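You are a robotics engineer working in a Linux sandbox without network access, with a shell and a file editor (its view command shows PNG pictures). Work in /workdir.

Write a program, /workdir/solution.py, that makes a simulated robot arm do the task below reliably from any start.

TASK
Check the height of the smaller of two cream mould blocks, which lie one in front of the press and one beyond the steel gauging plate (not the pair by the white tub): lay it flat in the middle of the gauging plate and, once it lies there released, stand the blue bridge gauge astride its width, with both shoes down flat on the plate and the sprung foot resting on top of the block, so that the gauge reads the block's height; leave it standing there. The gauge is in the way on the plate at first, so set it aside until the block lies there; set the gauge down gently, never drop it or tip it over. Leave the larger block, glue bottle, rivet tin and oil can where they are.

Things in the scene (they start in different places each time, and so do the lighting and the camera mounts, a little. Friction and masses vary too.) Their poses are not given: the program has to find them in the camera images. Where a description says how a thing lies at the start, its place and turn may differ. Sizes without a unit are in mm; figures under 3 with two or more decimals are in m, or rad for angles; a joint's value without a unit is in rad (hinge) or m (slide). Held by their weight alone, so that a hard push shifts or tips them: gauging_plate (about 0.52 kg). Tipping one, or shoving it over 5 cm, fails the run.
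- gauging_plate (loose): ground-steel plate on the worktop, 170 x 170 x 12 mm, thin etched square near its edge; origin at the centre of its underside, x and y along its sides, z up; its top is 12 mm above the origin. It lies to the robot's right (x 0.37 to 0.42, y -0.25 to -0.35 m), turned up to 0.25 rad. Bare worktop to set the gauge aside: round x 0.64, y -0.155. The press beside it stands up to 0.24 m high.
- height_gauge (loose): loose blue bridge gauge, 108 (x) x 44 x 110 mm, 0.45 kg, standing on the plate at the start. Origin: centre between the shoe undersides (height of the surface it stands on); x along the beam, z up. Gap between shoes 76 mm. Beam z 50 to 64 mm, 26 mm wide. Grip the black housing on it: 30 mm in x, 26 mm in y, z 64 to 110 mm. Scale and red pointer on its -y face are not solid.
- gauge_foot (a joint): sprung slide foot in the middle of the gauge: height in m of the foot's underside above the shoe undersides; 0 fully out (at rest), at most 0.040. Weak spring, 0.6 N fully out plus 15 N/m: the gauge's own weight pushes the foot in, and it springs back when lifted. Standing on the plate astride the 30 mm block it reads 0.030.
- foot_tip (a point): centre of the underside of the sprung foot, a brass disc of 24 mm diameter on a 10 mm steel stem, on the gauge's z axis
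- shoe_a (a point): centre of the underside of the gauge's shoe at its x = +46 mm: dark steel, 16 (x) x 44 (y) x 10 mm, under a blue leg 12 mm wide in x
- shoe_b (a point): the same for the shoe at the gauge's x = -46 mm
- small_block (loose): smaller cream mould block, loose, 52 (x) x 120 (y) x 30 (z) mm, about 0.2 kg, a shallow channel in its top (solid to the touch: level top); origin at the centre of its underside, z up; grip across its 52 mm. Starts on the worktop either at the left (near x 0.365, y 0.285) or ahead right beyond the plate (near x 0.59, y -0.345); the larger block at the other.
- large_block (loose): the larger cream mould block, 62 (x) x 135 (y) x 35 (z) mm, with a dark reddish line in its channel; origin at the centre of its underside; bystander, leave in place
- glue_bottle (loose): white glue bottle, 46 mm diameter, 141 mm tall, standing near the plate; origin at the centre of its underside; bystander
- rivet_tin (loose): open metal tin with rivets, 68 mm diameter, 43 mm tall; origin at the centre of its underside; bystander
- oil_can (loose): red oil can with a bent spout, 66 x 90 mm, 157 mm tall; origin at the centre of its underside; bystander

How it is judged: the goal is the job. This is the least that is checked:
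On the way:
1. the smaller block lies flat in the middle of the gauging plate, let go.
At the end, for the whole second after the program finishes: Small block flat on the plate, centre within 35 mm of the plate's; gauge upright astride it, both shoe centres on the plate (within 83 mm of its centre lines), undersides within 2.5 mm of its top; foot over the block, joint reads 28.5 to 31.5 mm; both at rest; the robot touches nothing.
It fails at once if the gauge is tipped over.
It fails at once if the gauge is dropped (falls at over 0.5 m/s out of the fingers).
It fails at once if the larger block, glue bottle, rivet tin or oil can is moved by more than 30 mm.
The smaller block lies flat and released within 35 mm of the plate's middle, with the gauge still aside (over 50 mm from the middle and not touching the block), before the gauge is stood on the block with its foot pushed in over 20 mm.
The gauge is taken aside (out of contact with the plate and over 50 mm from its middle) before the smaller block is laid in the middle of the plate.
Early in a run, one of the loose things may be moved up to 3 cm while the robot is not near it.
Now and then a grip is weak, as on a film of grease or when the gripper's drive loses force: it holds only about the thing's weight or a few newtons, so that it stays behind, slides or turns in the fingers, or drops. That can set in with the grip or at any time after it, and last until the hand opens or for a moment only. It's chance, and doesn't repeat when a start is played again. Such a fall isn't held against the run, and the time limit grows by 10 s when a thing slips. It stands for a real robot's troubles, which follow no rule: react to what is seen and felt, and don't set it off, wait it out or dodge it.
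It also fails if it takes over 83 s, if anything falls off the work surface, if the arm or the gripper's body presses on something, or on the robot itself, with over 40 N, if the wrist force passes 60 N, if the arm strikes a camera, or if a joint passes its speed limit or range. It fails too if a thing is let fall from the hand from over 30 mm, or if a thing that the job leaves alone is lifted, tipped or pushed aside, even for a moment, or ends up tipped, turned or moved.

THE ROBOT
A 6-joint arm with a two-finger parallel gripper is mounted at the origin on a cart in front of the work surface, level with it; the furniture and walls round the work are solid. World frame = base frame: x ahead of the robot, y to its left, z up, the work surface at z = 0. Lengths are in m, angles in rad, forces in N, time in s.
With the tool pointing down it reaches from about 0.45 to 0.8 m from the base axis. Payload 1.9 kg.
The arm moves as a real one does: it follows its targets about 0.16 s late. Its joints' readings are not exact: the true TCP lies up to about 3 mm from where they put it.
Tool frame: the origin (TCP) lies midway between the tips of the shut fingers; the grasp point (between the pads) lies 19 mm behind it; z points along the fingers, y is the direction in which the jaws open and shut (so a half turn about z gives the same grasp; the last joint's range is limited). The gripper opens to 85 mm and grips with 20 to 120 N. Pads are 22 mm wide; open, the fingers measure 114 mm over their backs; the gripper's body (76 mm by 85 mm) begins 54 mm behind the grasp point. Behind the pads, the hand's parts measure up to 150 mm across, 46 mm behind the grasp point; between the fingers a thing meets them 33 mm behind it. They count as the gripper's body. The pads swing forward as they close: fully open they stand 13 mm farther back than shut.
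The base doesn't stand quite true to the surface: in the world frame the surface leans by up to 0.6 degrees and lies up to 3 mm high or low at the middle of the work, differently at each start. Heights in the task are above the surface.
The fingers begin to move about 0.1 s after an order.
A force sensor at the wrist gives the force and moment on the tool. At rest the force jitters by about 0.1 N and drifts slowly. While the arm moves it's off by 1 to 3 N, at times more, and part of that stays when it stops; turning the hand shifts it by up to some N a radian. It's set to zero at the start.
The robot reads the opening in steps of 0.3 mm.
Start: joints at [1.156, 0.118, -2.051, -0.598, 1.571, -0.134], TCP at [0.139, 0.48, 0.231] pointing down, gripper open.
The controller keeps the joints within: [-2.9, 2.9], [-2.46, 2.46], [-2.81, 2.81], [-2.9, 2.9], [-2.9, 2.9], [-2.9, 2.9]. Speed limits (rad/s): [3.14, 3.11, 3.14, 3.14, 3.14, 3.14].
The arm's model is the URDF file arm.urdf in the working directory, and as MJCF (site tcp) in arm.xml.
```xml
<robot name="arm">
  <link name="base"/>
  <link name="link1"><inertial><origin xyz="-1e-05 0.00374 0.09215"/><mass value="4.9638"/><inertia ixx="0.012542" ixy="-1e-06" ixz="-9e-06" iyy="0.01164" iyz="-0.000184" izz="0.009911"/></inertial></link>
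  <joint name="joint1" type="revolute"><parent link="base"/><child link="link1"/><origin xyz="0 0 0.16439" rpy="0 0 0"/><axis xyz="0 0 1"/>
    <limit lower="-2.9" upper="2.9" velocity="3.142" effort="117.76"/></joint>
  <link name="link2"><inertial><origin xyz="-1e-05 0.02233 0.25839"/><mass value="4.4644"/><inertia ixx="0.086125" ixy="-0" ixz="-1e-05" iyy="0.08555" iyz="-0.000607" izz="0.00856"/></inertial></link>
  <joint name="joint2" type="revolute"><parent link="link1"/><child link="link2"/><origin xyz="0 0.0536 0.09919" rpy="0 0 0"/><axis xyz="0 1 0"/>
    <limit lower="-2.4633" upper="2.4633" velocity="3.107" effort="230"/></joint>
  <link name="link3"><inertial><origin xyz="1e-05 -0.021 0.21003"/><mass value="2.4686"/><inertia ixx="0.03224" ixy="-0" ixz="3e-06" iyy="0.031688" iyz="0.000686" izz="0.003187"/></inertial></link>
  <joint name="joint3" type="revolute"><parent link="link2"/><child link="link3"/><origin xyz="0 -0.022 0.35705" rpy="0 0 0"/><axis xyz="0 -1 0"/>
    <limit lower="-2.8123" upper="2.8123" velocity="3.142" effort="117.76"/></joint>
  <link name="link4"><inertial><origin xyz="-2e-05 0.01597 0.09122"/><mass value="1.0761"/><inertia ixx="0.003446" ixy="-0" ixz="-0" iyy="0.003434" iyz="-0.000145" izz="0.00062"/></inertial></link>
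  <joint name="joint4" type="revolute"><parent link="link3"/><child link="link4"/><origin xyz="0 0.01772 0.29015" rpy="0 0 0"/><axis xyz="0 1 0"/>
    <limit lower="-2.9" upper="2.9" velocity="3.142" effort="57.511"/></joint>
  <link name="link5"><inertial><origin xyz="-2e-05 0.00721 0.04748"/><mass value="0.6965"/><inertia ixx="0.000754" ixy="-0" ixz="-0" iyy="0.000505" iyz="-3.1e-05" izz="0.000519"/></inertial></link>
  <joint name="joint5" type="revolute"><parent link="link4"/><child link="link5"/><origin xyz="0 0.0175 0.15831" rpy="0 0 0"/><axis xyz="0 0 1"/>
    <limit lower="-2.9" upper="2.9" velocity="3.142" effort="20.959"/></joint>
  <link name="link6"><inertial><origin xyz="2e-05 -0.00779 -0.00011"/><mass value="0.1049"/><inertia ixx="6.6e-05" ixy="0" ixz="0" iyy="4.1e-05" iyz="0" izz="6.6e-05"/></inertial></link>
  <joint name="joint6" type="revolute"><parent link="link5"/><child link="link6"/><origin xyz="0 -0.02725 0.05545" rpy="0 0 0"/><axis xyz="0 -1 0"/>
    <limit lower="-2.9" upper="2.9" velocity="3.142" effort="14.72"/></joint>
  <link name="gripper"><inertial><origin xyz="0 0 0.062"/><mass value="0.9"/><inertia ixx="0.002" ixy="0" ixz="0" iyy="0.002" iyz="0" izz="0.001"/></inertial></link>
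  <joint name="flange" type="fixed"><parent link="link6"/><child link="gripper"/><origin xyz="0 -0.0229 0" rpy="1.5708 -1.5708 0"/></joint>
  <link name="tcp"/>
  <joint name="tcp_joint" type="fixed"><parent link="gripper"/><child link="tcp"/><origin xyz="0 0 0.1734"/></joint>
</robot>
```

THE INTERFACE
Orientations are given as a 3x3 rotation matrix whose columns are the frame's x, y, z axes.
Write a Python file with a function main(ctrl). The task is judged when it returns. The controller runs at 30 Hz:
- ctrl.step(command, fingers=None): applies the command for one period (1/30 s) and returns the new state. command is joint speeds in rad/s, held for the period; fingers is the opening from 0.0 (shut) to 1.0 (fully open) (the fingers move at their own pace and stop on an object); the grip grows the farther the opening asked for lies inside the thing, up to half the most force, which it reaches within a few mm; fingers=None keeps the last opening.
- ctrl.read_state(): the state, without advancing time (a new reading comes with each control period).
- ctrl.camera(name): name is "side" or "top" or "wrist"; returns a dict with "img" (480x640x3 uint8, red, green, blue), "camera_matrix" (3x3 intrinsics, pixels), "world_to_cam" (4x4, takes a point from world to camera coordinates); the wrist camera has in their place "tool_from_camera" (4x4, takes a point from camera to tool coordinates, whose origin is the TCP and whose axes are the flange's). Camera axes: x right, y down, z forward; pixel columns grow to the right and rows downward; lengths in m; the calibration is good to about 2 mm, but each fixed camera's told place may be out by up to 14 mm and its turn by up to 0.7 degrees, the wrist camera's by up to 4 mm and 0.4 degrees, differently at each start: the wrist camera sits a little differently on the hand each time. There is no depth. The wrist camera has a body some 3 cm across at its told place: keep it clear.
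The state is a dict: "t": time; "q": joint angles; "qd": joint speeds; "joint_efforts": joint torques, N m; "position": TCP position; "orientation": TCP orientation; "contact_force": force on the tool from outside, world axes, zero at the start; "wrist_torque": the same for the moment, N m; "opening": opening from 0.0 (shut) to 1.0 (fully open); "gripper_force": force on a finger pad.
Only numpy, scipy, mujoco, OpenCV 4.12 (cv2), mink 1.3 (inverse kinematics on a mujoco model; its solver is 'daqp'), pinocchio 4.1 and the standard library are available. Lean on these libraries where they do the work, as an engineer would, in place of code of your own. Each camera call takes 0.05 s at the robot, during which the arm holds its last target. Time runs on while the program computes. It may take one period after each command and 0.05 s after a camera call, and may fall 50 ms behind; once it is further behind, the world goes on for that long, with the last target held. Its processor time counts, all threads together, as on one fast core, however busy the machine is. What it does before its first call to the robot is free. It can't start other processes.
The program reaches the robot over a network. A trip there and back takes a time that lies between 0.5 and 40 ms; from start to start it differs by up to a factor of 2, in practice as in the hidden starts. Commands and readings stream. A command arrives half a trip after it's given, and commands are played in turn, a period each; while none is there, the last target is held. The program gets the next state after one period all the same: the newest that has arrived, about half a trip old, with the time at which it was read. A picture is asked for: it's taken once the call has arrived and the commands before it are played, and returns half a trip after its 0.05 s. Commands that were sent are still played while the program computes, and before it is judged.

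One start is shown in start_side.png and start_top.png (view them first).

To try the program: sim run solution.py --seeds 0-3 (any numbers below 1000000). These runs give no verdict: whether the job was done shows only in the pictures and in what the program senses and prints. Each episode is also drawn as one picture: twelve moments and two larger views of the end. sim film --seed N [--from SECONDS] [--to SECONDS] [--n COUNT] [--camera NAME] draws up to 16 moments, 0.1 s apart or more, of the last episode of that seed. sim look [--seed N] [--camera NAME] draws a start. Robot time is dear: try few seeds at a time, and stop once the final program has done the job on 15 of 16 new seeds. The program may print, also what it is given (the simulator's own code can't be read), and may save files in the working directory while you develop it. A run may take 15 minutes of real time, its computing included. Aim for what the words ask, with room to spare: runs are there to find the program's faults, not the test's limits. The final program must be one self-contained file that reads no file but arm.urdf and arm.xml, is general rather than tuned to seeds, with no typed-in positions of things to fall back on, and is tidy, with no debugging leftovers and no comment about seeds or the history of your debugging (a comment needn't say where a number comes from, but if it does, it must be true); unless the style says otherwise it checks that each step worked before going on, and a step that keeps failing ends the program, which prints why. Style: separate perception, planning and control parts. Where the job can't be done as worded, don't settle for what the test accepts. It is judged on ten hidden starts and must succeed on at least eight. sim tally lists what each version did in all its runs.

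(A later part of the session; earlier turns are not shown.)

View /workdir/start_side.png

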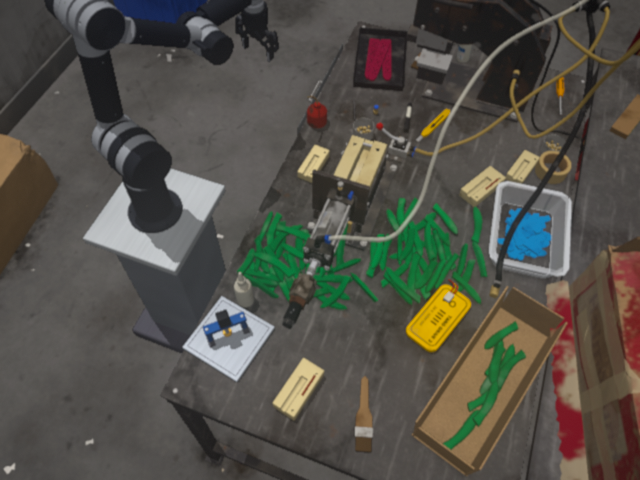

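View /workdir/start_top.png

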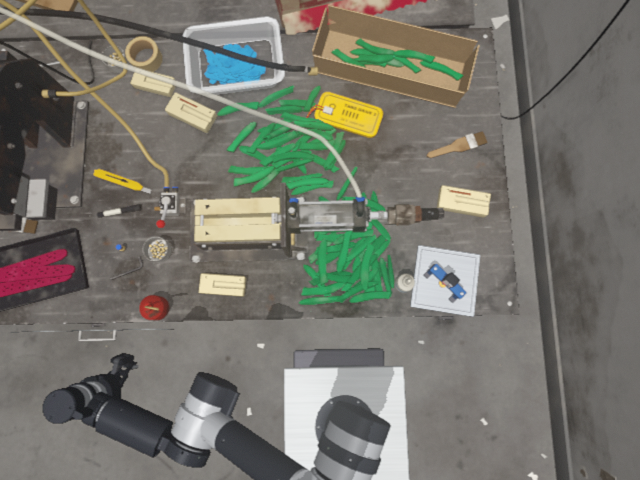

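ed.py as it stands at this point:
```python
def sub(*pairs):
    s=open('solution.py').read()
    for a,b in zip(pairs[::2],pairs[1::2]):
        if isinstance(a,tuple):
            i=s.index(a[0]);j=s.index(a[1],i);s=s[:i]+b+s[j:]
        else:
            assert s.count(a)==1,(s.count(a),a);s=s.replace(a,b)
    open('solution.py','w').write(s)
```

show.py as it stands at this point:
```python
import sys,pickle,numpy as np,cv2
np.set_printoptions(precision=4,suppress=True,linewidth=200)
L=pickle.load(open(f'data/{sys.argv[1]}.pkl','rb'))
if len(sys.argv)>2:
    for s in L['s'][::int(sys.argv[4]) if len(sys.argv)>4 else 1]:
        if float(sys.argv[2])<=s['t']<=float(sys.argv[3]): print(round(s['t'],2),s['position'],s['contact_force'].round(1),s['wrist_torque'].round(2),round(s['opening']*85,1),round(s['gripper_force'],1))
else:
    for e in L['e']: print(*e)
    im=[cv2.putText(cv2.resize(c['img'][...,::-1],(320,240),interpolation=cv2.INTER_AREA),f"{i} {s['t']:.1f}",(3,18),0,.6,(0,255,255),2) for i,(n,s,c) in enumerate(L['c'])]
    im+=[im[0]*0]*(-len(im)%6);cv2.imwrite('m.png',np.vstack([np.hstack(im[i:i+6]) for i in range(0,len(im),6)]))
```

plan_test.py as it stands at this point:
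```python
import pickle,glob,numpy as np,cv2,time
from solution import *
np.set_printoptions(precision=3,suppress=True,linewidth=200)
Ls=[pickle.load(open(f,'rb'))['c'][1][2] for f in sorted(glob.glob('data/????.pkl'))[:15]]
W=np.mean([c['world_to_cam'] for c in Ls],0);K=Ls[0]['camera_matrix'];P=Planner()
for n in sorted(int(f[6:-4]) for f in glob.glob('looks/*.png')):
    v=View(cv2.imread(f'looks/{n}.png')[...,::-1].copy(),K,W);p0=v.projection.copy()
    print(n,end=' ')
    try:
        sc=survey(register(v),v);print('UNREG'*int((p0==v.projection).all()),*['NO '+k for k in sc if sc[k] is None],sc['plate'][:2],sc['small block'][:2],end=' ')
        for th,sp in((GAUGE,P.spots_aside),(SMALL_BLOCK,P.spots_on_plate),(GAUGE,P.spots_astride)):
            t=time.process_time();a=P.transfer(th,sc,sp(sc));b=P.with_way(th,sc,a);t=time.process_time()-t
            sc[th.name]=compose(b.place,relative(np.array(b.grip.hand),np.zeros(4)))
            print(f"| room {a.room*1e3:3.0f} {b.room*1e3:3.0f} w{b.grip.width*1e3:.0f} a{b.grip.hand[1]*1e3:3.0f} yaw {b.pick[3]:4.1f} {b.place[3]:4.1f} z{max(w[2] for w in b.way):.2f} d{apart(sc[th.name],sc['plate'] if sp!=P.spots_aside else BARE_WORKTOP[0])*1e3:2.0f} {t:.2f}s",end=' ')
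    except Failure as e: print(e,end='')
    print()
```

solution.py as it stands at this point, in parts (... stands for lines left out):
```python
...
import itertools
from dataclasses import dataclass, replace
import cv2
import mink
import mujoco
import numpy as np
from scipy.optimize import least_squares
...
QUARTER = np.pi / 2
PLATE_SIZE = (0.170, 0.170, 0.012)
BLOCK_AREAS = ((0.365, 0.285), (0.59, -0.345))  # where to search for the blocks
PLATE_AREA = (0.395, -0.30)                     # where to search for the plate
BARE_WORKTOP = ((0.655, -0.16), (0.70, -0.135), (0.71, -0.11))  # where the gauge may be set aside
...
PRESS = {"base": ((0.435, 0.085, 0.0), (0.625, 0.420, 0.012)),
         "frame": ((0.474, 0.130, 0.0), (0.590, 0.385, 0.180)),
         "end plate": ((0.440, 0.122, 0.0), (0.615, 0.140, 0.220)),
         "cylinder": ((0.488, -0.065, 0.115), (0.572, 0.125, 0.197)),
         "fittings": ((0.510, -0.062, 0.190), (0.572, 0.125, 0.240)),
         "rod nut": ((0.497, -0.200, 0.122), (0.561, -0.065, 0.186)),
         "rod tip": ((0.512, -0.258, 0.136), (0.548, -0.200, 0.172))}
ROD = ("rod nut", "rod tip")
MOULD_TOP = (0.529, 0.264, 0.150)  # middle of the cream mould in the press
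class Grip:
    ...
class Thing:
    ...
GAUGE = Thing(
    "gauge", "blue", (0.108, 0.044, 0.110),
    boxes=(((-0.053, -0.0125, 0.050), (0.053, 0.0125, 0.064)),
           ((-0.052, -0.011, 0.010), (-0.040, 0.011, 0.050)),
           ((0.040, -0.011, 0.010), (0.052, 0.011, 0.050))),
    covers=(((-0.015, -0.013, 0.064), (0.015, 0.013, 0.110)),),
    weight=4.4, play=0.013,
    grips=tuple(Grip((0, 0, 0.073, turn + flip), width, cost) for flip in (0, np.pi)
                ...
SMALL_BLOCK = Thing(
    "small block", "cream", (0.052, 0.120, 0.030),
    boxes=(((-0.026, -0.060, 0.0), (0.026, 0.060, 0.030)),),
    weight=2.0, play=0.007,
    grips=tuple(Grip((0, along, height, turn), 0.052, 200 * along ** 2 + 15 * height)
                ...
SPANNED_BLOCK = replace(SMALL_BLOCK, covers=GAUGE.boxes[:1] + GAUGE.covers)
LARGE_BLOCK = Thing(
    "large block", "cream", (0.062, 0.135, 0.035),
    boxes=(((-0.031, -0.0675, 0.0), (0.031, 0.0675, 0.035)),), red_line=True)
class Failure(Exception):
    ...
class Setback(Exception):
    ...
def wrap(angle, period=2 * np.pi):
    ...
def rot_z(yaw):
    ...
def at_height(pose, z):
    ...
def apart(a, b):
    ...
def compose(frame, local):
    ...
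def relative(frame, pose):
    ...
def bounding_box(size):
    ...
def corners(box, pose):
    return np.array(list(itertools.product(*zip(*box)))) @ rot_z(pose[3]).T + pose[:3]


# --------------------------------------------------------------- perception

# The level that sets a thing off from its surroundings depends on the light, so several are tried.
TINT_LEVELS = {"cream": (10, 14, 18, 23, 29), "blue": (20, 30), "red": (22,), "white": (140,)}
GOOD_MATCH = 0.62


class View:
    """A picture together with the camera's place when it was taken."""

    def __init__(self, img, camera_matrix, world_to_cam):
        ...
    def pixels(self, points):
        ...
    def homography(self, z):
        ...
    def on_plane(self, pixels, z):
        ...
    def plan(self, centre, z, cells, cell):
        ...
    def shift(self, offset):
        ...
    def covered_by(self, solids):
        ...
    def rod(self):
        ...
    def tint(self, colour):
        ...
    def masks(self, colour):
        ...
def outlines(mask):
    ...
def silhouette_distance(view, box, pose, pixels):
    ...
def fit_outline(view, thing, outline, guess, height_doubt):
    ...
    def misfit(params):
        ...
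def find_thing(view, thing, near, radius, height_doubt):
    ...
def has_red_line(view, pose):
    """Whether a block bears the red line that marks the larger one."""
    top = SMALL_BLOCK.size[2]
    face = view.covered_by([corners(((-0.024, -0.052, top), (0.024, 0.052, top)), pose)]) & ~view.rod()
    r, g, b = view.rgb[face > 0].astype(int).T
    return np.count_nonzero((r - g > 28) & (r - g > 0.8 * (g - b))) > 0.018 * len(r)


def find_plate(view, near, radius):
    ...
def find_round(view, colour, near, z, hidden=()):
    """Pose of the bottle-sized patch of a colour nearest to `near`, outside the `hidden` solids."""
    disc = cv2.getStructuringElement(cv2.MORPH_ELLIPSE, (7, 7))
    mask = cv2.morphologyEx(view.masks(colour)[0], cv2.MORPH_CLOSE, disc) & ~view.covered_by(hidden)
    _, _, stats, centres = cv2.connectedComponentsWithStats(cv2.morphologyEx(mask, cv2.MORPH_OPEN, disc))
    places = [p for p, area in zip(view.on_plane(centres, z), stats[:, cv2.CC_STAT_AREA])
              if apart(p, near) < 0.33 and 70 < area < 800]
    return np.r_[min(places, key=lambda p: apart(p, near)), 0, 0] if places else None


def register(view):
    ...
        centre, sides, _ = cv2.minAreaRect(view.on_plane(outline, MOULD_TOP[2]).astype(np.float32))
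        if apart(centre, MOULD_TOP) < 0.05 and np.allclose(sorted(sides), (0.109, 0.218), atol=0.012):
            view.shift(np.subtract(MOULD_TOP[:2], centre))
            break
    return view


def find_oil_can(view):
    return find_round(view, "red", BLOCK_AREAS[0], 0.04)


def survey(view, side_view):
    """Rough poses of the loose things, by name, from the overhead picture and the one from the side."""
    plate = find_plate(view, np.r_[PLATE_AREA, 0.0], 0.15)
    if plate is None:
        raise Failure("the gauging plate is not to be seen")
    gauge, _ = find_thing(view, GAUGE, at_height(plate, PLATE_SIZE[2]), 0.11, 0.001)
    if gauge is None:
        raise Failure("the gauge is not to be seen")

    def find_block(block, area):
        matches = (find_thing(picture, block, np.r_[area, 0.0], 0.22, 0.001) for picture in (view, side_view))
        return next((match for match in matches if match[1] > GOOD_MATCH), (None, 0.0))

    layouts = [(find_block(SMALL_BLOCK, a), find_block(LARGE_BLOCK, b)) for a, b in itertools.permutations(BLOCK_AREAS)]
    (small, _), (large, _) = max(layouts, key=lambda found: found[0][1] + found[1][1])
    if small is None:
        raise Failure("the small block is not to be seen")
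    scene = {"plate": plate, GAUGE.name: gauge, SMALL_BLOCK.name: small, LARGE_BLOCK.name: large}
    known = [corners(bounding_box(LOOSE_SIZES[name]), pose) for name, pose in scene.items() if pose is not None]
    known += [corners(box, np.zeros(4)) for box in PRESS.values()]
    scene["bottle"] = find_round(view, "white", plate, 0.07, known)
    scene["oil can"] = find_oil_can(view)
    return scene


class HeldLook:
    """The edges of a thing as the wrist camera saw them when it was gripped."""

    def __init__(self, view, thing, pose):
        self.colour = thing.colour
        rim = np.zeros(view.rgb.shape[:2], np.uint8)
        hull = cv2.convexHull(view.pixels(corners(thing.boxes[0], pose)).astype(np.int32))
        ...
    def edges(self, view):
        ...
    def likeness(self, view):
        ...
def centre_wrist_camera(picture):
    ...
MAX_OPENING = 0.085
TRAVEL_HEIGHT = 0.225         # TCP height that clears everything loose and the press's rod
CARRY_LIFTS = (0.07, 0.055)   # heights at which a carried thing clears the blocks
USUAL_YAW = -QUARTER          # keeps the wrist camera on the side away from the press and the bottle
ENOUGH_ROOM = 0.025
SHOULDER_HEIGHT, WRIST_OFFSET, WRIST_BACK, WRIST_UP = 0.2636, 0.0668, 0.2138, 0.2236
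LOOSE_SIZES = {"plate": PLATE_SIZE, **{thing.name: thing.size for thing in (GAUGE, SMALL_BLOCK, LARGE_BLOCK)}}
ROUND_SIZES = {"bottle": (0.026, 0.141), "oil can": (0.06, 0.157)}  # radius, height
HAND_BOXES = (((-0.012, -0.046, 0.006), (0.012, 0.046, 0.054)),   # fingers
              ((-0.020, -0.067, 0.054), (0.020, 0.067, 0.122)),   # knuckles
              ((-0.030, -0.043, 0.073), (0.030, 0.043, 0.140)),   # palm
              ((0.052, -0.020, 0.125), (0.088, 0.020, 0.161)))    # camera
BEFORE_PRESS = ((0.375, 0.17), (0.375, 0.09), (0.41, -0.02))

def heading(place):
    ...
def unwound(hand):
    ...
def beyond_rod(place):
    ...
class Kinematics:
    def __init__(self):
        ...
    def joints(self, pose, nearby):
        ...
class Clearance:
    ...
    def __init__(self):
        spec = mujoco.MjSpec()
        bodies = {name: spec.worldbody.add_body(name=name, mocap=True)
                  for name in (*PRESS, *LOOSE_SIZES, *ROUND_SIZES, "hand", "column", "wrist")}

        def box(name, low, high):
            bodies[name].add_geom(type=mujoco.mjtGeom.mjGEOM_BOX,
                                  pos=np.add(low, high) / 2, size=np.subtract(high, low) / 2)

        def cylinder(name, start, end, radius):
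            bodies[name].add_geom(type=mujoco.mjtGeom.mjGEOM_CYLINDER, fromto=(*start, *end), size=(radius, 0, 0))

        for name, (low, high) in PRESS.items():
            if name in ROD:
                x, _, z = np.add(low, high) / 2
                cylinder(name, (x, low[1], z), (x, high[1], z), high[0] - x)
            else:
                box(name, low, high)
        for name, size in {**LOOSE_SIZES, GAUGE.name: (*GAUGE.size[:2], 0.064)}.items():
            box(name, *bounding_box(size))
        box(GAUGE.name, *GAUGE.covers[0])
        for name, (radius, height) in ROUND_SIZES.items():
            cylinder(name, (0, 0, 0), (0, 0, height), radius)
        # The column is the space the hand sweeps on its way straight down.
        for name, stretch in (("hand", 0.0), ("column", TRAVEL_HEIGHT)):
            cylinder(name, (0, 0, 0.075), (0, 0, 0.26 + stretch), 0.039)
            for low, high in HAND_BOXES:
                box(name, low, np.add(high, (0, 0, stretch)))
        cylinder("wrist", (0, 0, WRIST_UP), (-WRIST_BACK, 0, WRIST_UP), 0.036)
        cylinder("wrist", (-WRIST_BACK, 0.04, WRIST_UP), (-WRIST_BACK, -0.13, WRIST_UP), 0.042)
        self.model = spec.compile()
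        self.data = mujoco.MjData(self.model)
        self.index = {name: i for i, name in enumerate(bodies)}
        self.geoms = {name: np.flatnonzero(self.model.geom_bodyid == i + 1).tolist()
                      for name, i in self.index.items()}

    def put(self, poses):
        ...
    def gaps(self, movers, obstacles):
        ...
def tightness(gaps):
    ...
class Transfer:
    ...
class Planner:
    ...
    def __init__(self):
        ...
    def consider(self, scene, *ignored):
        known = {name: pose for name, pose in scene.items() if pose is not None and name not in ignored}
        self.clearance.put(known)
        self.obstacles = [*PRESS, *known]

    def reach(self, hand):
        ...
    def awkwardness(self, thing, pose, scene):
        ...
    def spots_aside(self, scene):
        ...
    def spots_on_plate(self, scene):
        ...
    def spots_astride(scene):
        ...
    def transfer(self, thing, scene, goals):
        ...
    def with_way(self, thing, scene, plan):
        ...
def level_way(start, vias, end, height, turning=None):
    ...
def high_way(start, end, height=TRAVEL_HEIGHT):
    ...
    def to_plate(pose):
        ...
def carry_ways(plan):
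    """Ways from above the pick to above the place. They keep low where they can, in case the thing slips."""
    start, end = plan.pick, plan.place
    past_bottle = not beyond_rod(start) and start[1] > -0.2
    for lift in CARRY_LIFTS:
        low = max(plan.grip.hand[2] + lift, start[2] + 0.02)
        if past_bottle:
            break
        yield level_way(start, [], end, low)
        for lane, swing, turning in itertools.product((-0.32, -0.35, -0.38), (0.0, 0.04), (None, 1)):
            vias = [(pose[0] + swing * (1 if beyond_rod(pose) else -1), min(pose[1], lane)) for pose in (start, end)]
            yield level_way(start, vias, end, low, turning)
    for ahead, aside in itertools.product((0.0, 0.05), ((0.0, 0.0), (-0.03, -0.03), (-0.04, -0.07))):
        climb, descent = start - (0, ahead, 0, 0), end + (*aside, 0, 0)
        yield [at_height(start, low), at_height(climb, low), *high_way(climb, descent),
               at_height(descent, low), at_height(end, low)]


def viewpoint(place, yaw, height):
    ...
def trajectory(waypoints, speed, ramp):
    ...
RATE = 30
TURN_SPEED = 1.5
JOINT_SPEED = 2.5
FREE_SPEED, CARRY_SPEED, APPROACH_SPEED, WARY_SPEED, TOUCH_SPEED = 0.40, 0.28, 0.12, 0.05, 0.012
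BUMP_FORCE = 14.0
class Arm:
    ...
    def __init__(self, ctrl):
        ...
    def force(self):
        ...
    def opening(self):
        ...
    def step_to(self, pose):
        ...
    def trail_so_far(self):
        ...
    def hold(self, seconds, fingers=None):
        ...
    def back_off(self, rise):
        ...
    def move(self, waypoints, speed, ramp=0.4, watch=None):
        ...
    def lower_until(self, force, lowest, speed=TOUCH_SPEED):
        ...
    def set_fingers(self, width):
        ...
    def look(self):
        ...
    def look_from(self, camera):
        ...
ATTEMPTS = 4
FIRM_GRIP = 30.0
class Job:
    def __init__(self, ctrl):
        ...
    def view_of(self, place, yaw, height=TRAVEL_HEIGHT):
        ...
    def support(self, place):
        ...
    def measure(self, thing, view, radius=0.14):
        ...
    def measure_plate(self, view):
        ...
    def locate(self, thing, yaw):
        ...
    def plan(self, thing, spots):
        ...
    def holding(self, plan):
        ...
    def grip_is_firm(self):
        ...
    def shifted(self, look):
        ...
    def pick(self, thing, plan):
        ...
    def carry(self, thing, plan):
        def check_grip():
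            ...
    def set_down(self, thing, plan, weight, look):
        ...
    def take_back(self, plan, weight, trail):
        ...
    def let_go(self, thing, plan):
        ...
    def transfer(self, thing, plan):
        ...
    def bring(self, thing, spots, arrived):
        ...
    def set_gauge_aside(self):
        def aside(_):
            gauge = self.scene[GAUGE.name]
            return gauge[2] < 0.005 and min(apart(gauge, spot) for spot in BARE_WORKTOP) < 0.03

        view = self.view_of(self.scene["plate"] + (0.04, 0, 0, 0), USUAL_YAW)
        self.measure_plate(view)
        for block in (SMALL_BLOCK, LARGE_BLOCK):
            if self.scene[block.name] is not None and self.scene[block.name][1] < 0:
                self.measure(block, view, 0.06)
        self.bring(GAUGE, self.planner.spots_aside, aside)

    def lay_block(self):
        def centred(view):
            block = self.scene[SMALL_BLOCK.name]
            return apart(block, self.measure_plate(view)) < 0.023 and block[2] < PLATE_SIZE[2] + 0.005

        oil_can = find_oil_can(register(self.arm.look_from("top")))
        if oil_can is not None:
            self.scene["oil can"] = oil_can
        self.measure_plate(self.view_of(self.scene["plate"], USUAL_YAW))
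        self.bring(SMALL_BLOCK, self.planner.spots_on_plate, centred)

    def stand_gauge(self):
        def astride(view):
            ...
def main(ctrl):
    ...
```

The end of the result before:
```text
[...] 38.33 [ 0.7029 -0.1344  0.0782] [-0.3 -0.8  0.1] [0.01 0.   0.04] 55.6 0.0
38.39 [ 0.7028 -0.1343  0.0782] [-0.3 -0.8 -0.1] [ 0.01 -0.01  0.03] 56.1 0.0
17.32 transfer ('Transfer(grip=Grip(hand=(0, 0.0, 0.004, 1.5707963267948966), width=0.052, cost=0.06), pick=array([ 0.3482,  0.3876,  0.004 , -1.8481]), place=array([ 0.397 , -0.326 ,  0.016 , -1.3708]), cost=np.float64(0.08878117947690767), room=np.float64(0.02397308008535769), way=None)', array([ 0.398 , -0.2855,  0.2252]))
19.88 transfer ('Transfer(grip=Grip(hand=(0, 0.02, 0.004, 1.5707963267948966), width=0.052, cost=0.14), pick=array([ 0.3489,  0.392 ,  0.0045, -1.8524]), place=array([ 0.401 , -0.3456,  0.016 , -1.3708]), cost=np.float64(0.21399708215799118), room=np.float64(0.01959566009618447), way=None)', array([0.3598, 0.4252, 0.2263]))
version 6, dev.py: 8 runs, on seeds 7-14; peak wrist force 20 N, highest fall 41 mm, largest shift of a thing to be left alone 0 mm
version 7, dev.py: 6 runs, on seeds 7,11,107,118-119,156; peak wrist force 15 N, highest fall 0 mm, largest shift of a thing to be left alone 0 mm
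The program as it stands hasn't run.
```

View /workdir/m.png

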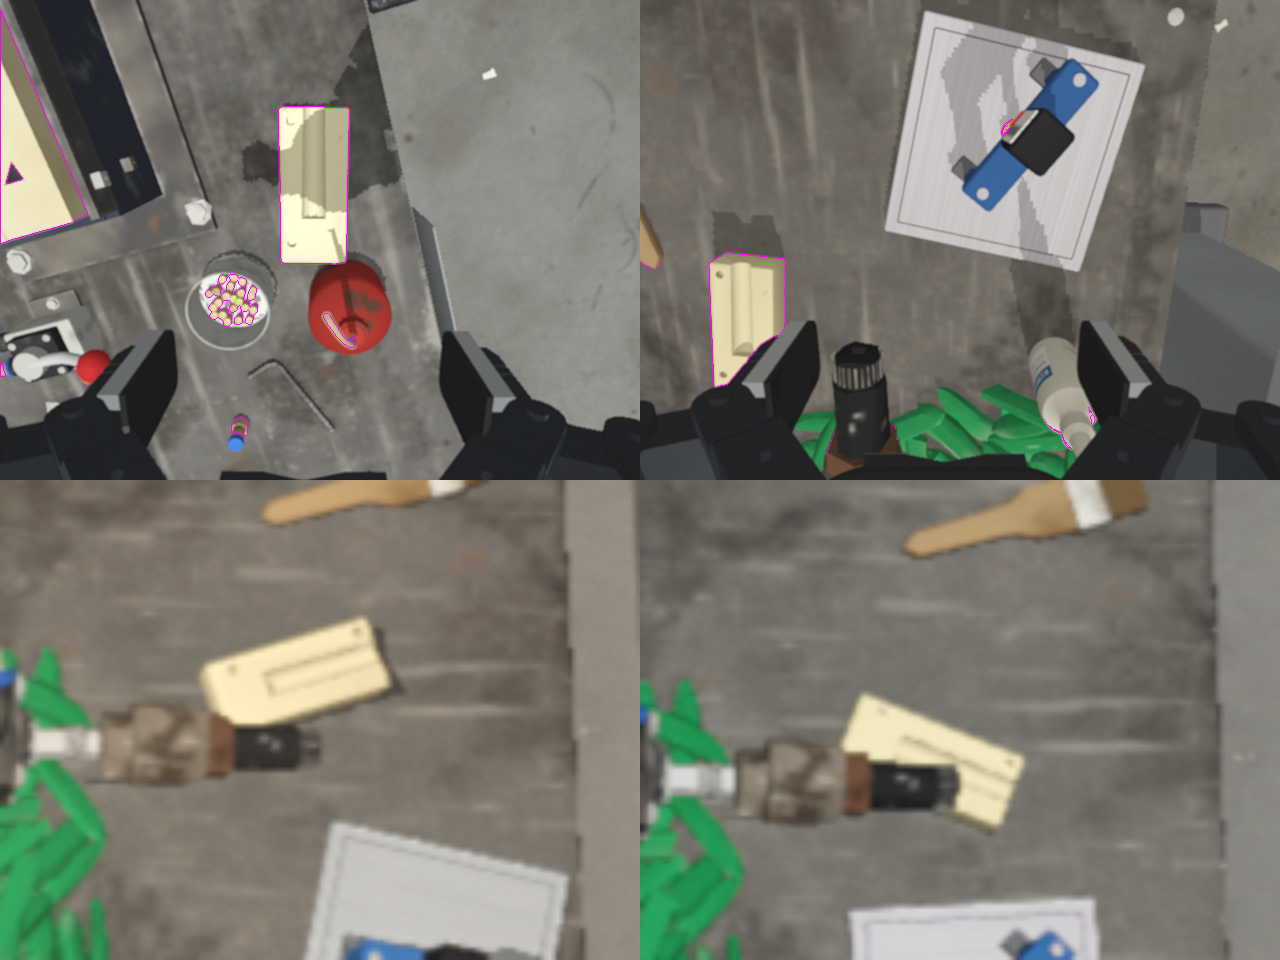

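```bash
cd /workdir; python - <<'E'
from ed import sub
sub('"white": (140,)}','"white": (140,), "brass": (24,)}',
'''    face = view.covered_by([corners(((-0.024, -0.052, top), (0.024, 0.052, top)), pose)]) & ~view.rod()
''','''    face = view.covered_by([corners(((-0.024, -0.052, top), (0.024, 0.052, top)), pose)])
    face &= ~cv2.dilate(view.rod(), np.ones((9, 9)))  # the rod has a reddish collar
''',
('def find_oil_can','def survey'),'''def find_bystanders(view, scene):
    """Poses of the bottle, the oil can and the rivet tin, as far as they show in the overhead picture."""
    known = [corners(bounding_box(size), scene[name]) for name, size in LOOSE_SIZES.items() if name in scene]
    known += [corners(box, np.zeros(4)) for box in PRESS.values()]
    found = {"bottle": find_round(view, "white", scene["plate"], 0.07, known),
             "oil can": find_round(view, "red", BLOCK_AREAS[0], 0.04),
             "rivet tin": find_round(view, "brass", BLOCK_AREAS[0], 0.01, known)}
    return {name: pose for name, pose in found.items() if pose is not None}


''',
('    scene = {"plate": plate, GAUGE','class HeldLook'),'''    scene = {"plate": plate, GAUGE.name: gauge, SMALL_BLOCK.name: small}
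    if large is not None:
        scene[LARGE_BLOCK.name] = large
    return {**scene, **find_bystanders(view, scene)}


''',
('    _, _, stats, centres','    return np.r_[min(places'),'''    places = []
    for outline in outlines(cv2.morphologyEx(mask, cv2.MORPH_OPEN, disc)):
        centre, sides, _ = cv2.minAreaRect(view.on_plane(outline, z).astype(np.float32))
        if apart(centre, near) < 0.33 and 0.025 < max(sides) < min(0.09, 2 * min(sides)):
            places.append(centre)
''',
'ROUND_SIZES = {"bottle": (0.026, 0.141), "oil can": (0.06, 0.157)}  # radius, height','''# (radius, bottom, top) of upright cylinders; the oil can's spout may point any way.
ROUND_SIZES = {"bottle": ((0.026, 0.0, 0.141),), "rivet tin": ((0.036, 0.0, 0.043),),
               "oil can": ((0.036, 0.0, 0.115), (0.060, 0.115, 0.157))}''',
'''        for name, (radius, height) in ROUND_SIZES.items():
            cylinder(name, (0, 0, 0), (0, 0, height), radius)
''','''        for name, parts in ROUND_SIZES.items():
            for radius, bottom, top in parts:
                cylinder(name, (0, 0, bottom), (0, 0, top), radius)
''',
'if pose is not None and name not in ignored','if name not in ignored',
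'if self.scene[block.name] is not None and','if block.name in self.scene and',
('        oil_can = find_oil_can','        self.measure_plate(self.view_of'),'''        bystanders = find_bystanders(register(self.arm.look_from("top")), self.scene)
        bystanders.pop("bottle", None)  # the arm hides it now
        self.scene.update(bystanders)
''',
'< 0.7\n','< 0.85\n',
'''    past_bottle = not beyond_rod(start) and start[1] > -0.2
    for lift in CARRY_LIFTS:
        low = max(plan.grip.hand[2] + lift, start[2] + 0.02)
        if past_bottle:
            break
''','''    lows = [max(plan.grip.hand[2] + lift, start[2] + 0.02) for lift in CARRY_LIFTS]
    passes_bottle = not beyond_rod(start) and start[1] > -0.2
    for low in [] if passes_bottle else lows:
''',
'''    for ahead, aside in itertools.product((0.0, 0.05),''','''    for low, ahead, aside in itertools.product(lows, (0.0, 0.05),''')
E
python plan_test.py > pt.txt; grep -E "^(135|149|119|155|124|139|10) |NO|not|room +-?[0-9] |room +[0-9]+ +-?[0-9] " pt.txt
cat > by.py <<'E'
import pickle,glob,numpy as np,cv2
from solution import *
np.set_printoptions(precision=3,suppress=True,linewidth=200)
Ls=[pickle.load(open(f,'rb')) for f in sorted(glob.glob('data/????.pkl'))]
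for L in Ls:
    T=[register(View(c['img'],c['camera_matrix'],c['world_to_cam'])) for n,s,c in L['c'] if n=='top']
    if len(T)>1:
        sc=survey(T[0],T[0]);b=find_bystanders(T[1],sc);print([(k,sc.get(k),b.get(k)) for k in('oil can','rivet tin')], [round(abs(s['qd']).max(),3) for n,s,c in L['c'] if s['opening']>.9])
W=np.mean([L['c'][1][2]['world_to_cam'] for L in Ls],0);K=Ls[0]['c'][1][2]['camera_matrix'];ims=[]
for n in sorted(int(f[6:-4]) for f in glob.glob('looks/*.png')):
    im=cv2.imread(f'looks/{n}.png');v=register(View(im[...,::-1].copy(),K,W))
    try: sc=survey(v,v)
    except Failure: sc={}
    for k,z in(('bottle',.07),('oil can',.04),('rivet tin',.01)):
        if k in sc: cv2.circle(im,tuple(v.pixels(np.r_[sc[k][:2],z])[0].astype(int).tolist()),15,(255,0,255),2)
        else: print(n,'no',k)
    ims.append(cv2.resize(im[190:340,110:470],(270,112),interpolation=cv2.INTER_AREA))
cv2.imwrite('m.png',np.vstack([np.hstack(ims[i:i+7]) for i in range(0,63,7)]))
E
python by.py; python show.py f1bf 38.3 39.1 2
```

View /workdir/m.png

```text
10  [ 0.463 -0.348] [0.338 0.425] | room  15  15 w30 a  0 yaw -1.1 -1.6 z0.14 d51 0.03s | room  25  21 w52 a  0 yaw -1.8 -1.7 z0.23 d 0 0.04s | room  15  15 w30 a  0 yaw -1.6 -1.7 z0.14 d 0 0.02s 
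107  [ 0.393 -0.342] [ 0.612 -0.249] | room  15  15 w30 a  0 yaw -2.1 -1.6 z0.13 d74 0.03s | room   1   1 w52 a-40 yaw  1.2 -1.4 z0.07 d 0 0.04s | room  15  15 w30 a  0 yaw -1.6 -1.4 z0.14 d 0 0.03s 
110  [ 0.389 -0.264] [ 0.572 -0.253] | room  15  15 w30 a  0 yaw -1.8 -1.6 z0.13 d51 0.02s | room   3   3 w52 a 40 yaw -1.6 -1.6 z0.06 d 0 0.03s | room  15  15 w30 a  0 yaw -1.6 -1.6 z0.14 d 0 0.02s 
119  [ 0.405 -0.328] [0.346 0.384] | room  25  25 w30 a  0 yaw -0.4 -1.6 z0.14 d 0 0.03s | room  23  21 w52 a  0 yaw -1.8 -1.4 z0.23 d 0 0.04s | room  25  25 w30 a  0 yaw -1.6 -1.4 z0.14 d 0 0.02s 
124  [ 0.389 -0.302] [0.356 0.388] | room  25  25 w30 a  0 yaw -1.6 -1.6 z0.14 d 0 0.03s | room  25  10 w52 a 20 yaw -2.1 -1.4 z0.23 d 0 0.05s | room  25  25 w30 a  0 yaw -1.6 -1.4 z0.14 d 0 0.02s 
135 the small block is not to be seen
139  [ 0.413 -0.344] [0.369 0.389] | room  25  25 w30 a  0 yaw -0.3 -1.6 z0.14 d 0 0.03s | room  16   1 w52 a 20 yaw  1.0  1.3 z0.23 d 0 0.06s | room  25  25 w30 a  0 yaw -1.6 -1.8 z0.14 d 0 0.02s 
143  [ 0.411 -0.334] [0.373 0.209] | room  25  25 w30 a  0 yaw -1.2 -1.6 z0.14 d 0 0.03s | room  25   8 w52 a  0 yaw -2.3 -1.7 z0.23 d 0 0.04s | room  25  25 w30 a  0 yaw -1.6 -1.7 z0.14 d 0 0.02s 
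149 the small block is not to be seen
155  [ 0.381 -0.336] [0.365 0.379] | room  25  25 w30 a  0 yaw -1.8 -1.6 z0.14 d 0 0.03s | room  25   1 w52 a 40 yaw -2.1 -1.6 z0.23 d 0 0.06s | room  25  25 w30 a  0 yaw -1.6 -1.6 z0.14 d 0 0.02s 
156  [ 0.425 -0.344] [ 0.628 -0.202] | room  15  15 w30 a  0 yaw -0.7 -1.6 z0.13 d74 0.02s | room   3   3 w52 a  0 yaw -1.7 -1.8 z0.08 d 0 0.04s | room  15  15 w30 a  0 yaw -1.6 -1.8 z0.14 d 0 0.03s 
[('oil can', array([0.343, 0.513, 0.   , 0.   ]), array([0.343, 0.514, 0.   , 0.   ])), ('rivet tin', array([0.477, 0.485, 0.   , 0.   ]), array([0.477, 0.486, 0.   , 0.   ]))] [np.float64(0.001), np.float64(0.001), np.float64(0.001), np.float64(0.011), np.float64(0.011), np.float64(0.007), np.float64(0.003), np.float64(0.01), np.float64(0.016), np.float64(0.01), np.float64(0.013), np.float64(0.008)]
[('oil can', array([0.337, 0.492, 0.   , 0.   ]), array([0.338, 0.492, 0.   , 0.   ])), ('rivet tin', array([0.471, 0.497, 0.   , 0.   ]), array([0.471, 0.497, 0.   , 0.   ]))] [np.float64(0.001), np.float64(0.001), np.float64(0.002), np.float64(0.014), np.float64(0.007), np.float64(0.007), np.float64(0.003), np.float64(0.012), np.float64(0.011), np.float64(0.007), np.float64(0.013), np.float64(0.011), np.float64(0.012), np.float64(0.018), np.float64(0.007)]
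[('oil can', array([0.32 , 0.509, 0.   , 0.   ]), array([0.322, 0.509, 0.   , 0.   ])), ('rivet tin', array([0.45 , 0.484, 0.   , 0.   ]), array([0.45 , 0.484, 0.   , 0.   ]))] [np.float64(0.001), np.float64(0.001), np.float64(0.001), np.float64(0.016), np.float64(0.011), np.float64(0.006), np.float64(0.003), np.float64(0.011), np.float64(0.014), np.float64(0.003), np.float64(0.018), np.float64(0.008), np.float64(0.001), np.float64(0.005)]
[('oil can', array([0.353, 0.51 , 0.   , 0.   ]), array([0.353, 0.51 , 0.   , 0.   ])), ('rivet tin', array([0.449, 0.488, 0.   , 0.   ]), array([0.449, 0.488, 0.   , 0.   ]))] [np.float64(0.001), np.float64(0.001), np.float64(0.001), np.float64(0.012), np.float64(0.011), np.float64(0.006), np.float64(0.002), np.float64(0.01), np.float64(0.016)]
[('oil can', array([0.369, 0.529, 0.   , 0.   ]), array([0.368, 0.529, 0.   , 0.   ])), ('rivet tin', array([0.482, 0.499, 0.   , 0.   ]), array([0.481, 0.498, 0.   , 0.   ]))] [np.float64(0.0), np.float64(0.002), np.float64(0.001), np.float64(0.014), np.float64(0.013), np.float64(0.007), np.float64(0.002), np.float64(0.01), np.float64(0.015), np.float64(0.007), np.float64(0.013), np.float64(0.006)]
[('oil can', array([0.334, 0.507, 0.   , 0.   ]), array([0.334, 0.507, 0.   , 0.   ])), ('rivet tin', array([0.522, 0.535, 0.   , 0.   ]), array([0.522, 0.535, 0.   , 0.   ]))] [np.float64(0.001), np.float64(0.001), np.float64(0.001), np.float64(0.015), np.float64(0.012), np.float64(0.007), np.float64(0.004), np.float64(0.011), np.float64(0.015), np.float64(0.007), np.float64(0.015), np.float64(0.007), np.float64(0.002), np.float64(0.007)]
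135 no bottle
135 no oil can
135 no rivet tin
146 no bottle
149 no bottle
149 no oil can
149 no rivet tin
38.33 [ 0.6652 -0.1242  0.2287] [ 2.4  3.5 -0.5] [ 0.03 -0.06  0.  ] 85.1 0.0
38.39 [ 0.6807 -0.1119  0.2284] [2.7 3.9 1.2] [ 0.05 -0.08  0.01] 85.1 0.0
38.46 [ 0.691  -0.1034  0.228 ] [ 0.8  2.2 -0.7] [ 0.06 -0.08 -0.  ] 85.1 0.0
38.52 [ 0.6965 -0.0987  0.2276] [1.  3.  0.7] [ 0.04 -0.05 -0.  ] 85.1 0.0
38.59 [ 0.6987 -0.0968  0.2274] [0.8 2.5 0.1] [ 0.02 -0.04  0.  ] 85.1 0.0
38.66 [ 0.6994 -0.0964  0.2273] [0.2 1.8 0. ] [-0.    0.    0.01] 85.1 0.0
38.73 [ 0.6997 -0.0964  0.2272] [-0.2  1.6  0.1] [ 0.   -0.01  0.01] 85.1 0.0
38.85 [ 0.7001 -0.0965  0.2268] [0.  1.7 0.5] [-0.01 -0.    0.  ] 85.1 0.0
38.92 [ 0.7002 -0.0966  0.2264] [-0.   2.1  0.2] [-0.01 -0.   -0.  ] 85.1 0.0
38.98 [ 0.7003 -0.0966  0.2261] [-0.   1.9  0.3] [-0.01 -0.01  0.  ] 82.7 0.0
39.05 [ 0.7005 -0.0966  0.226 ] [-0.   1.7  0.3] [ 0.   -0.    0.01] 73.9 0.0
```

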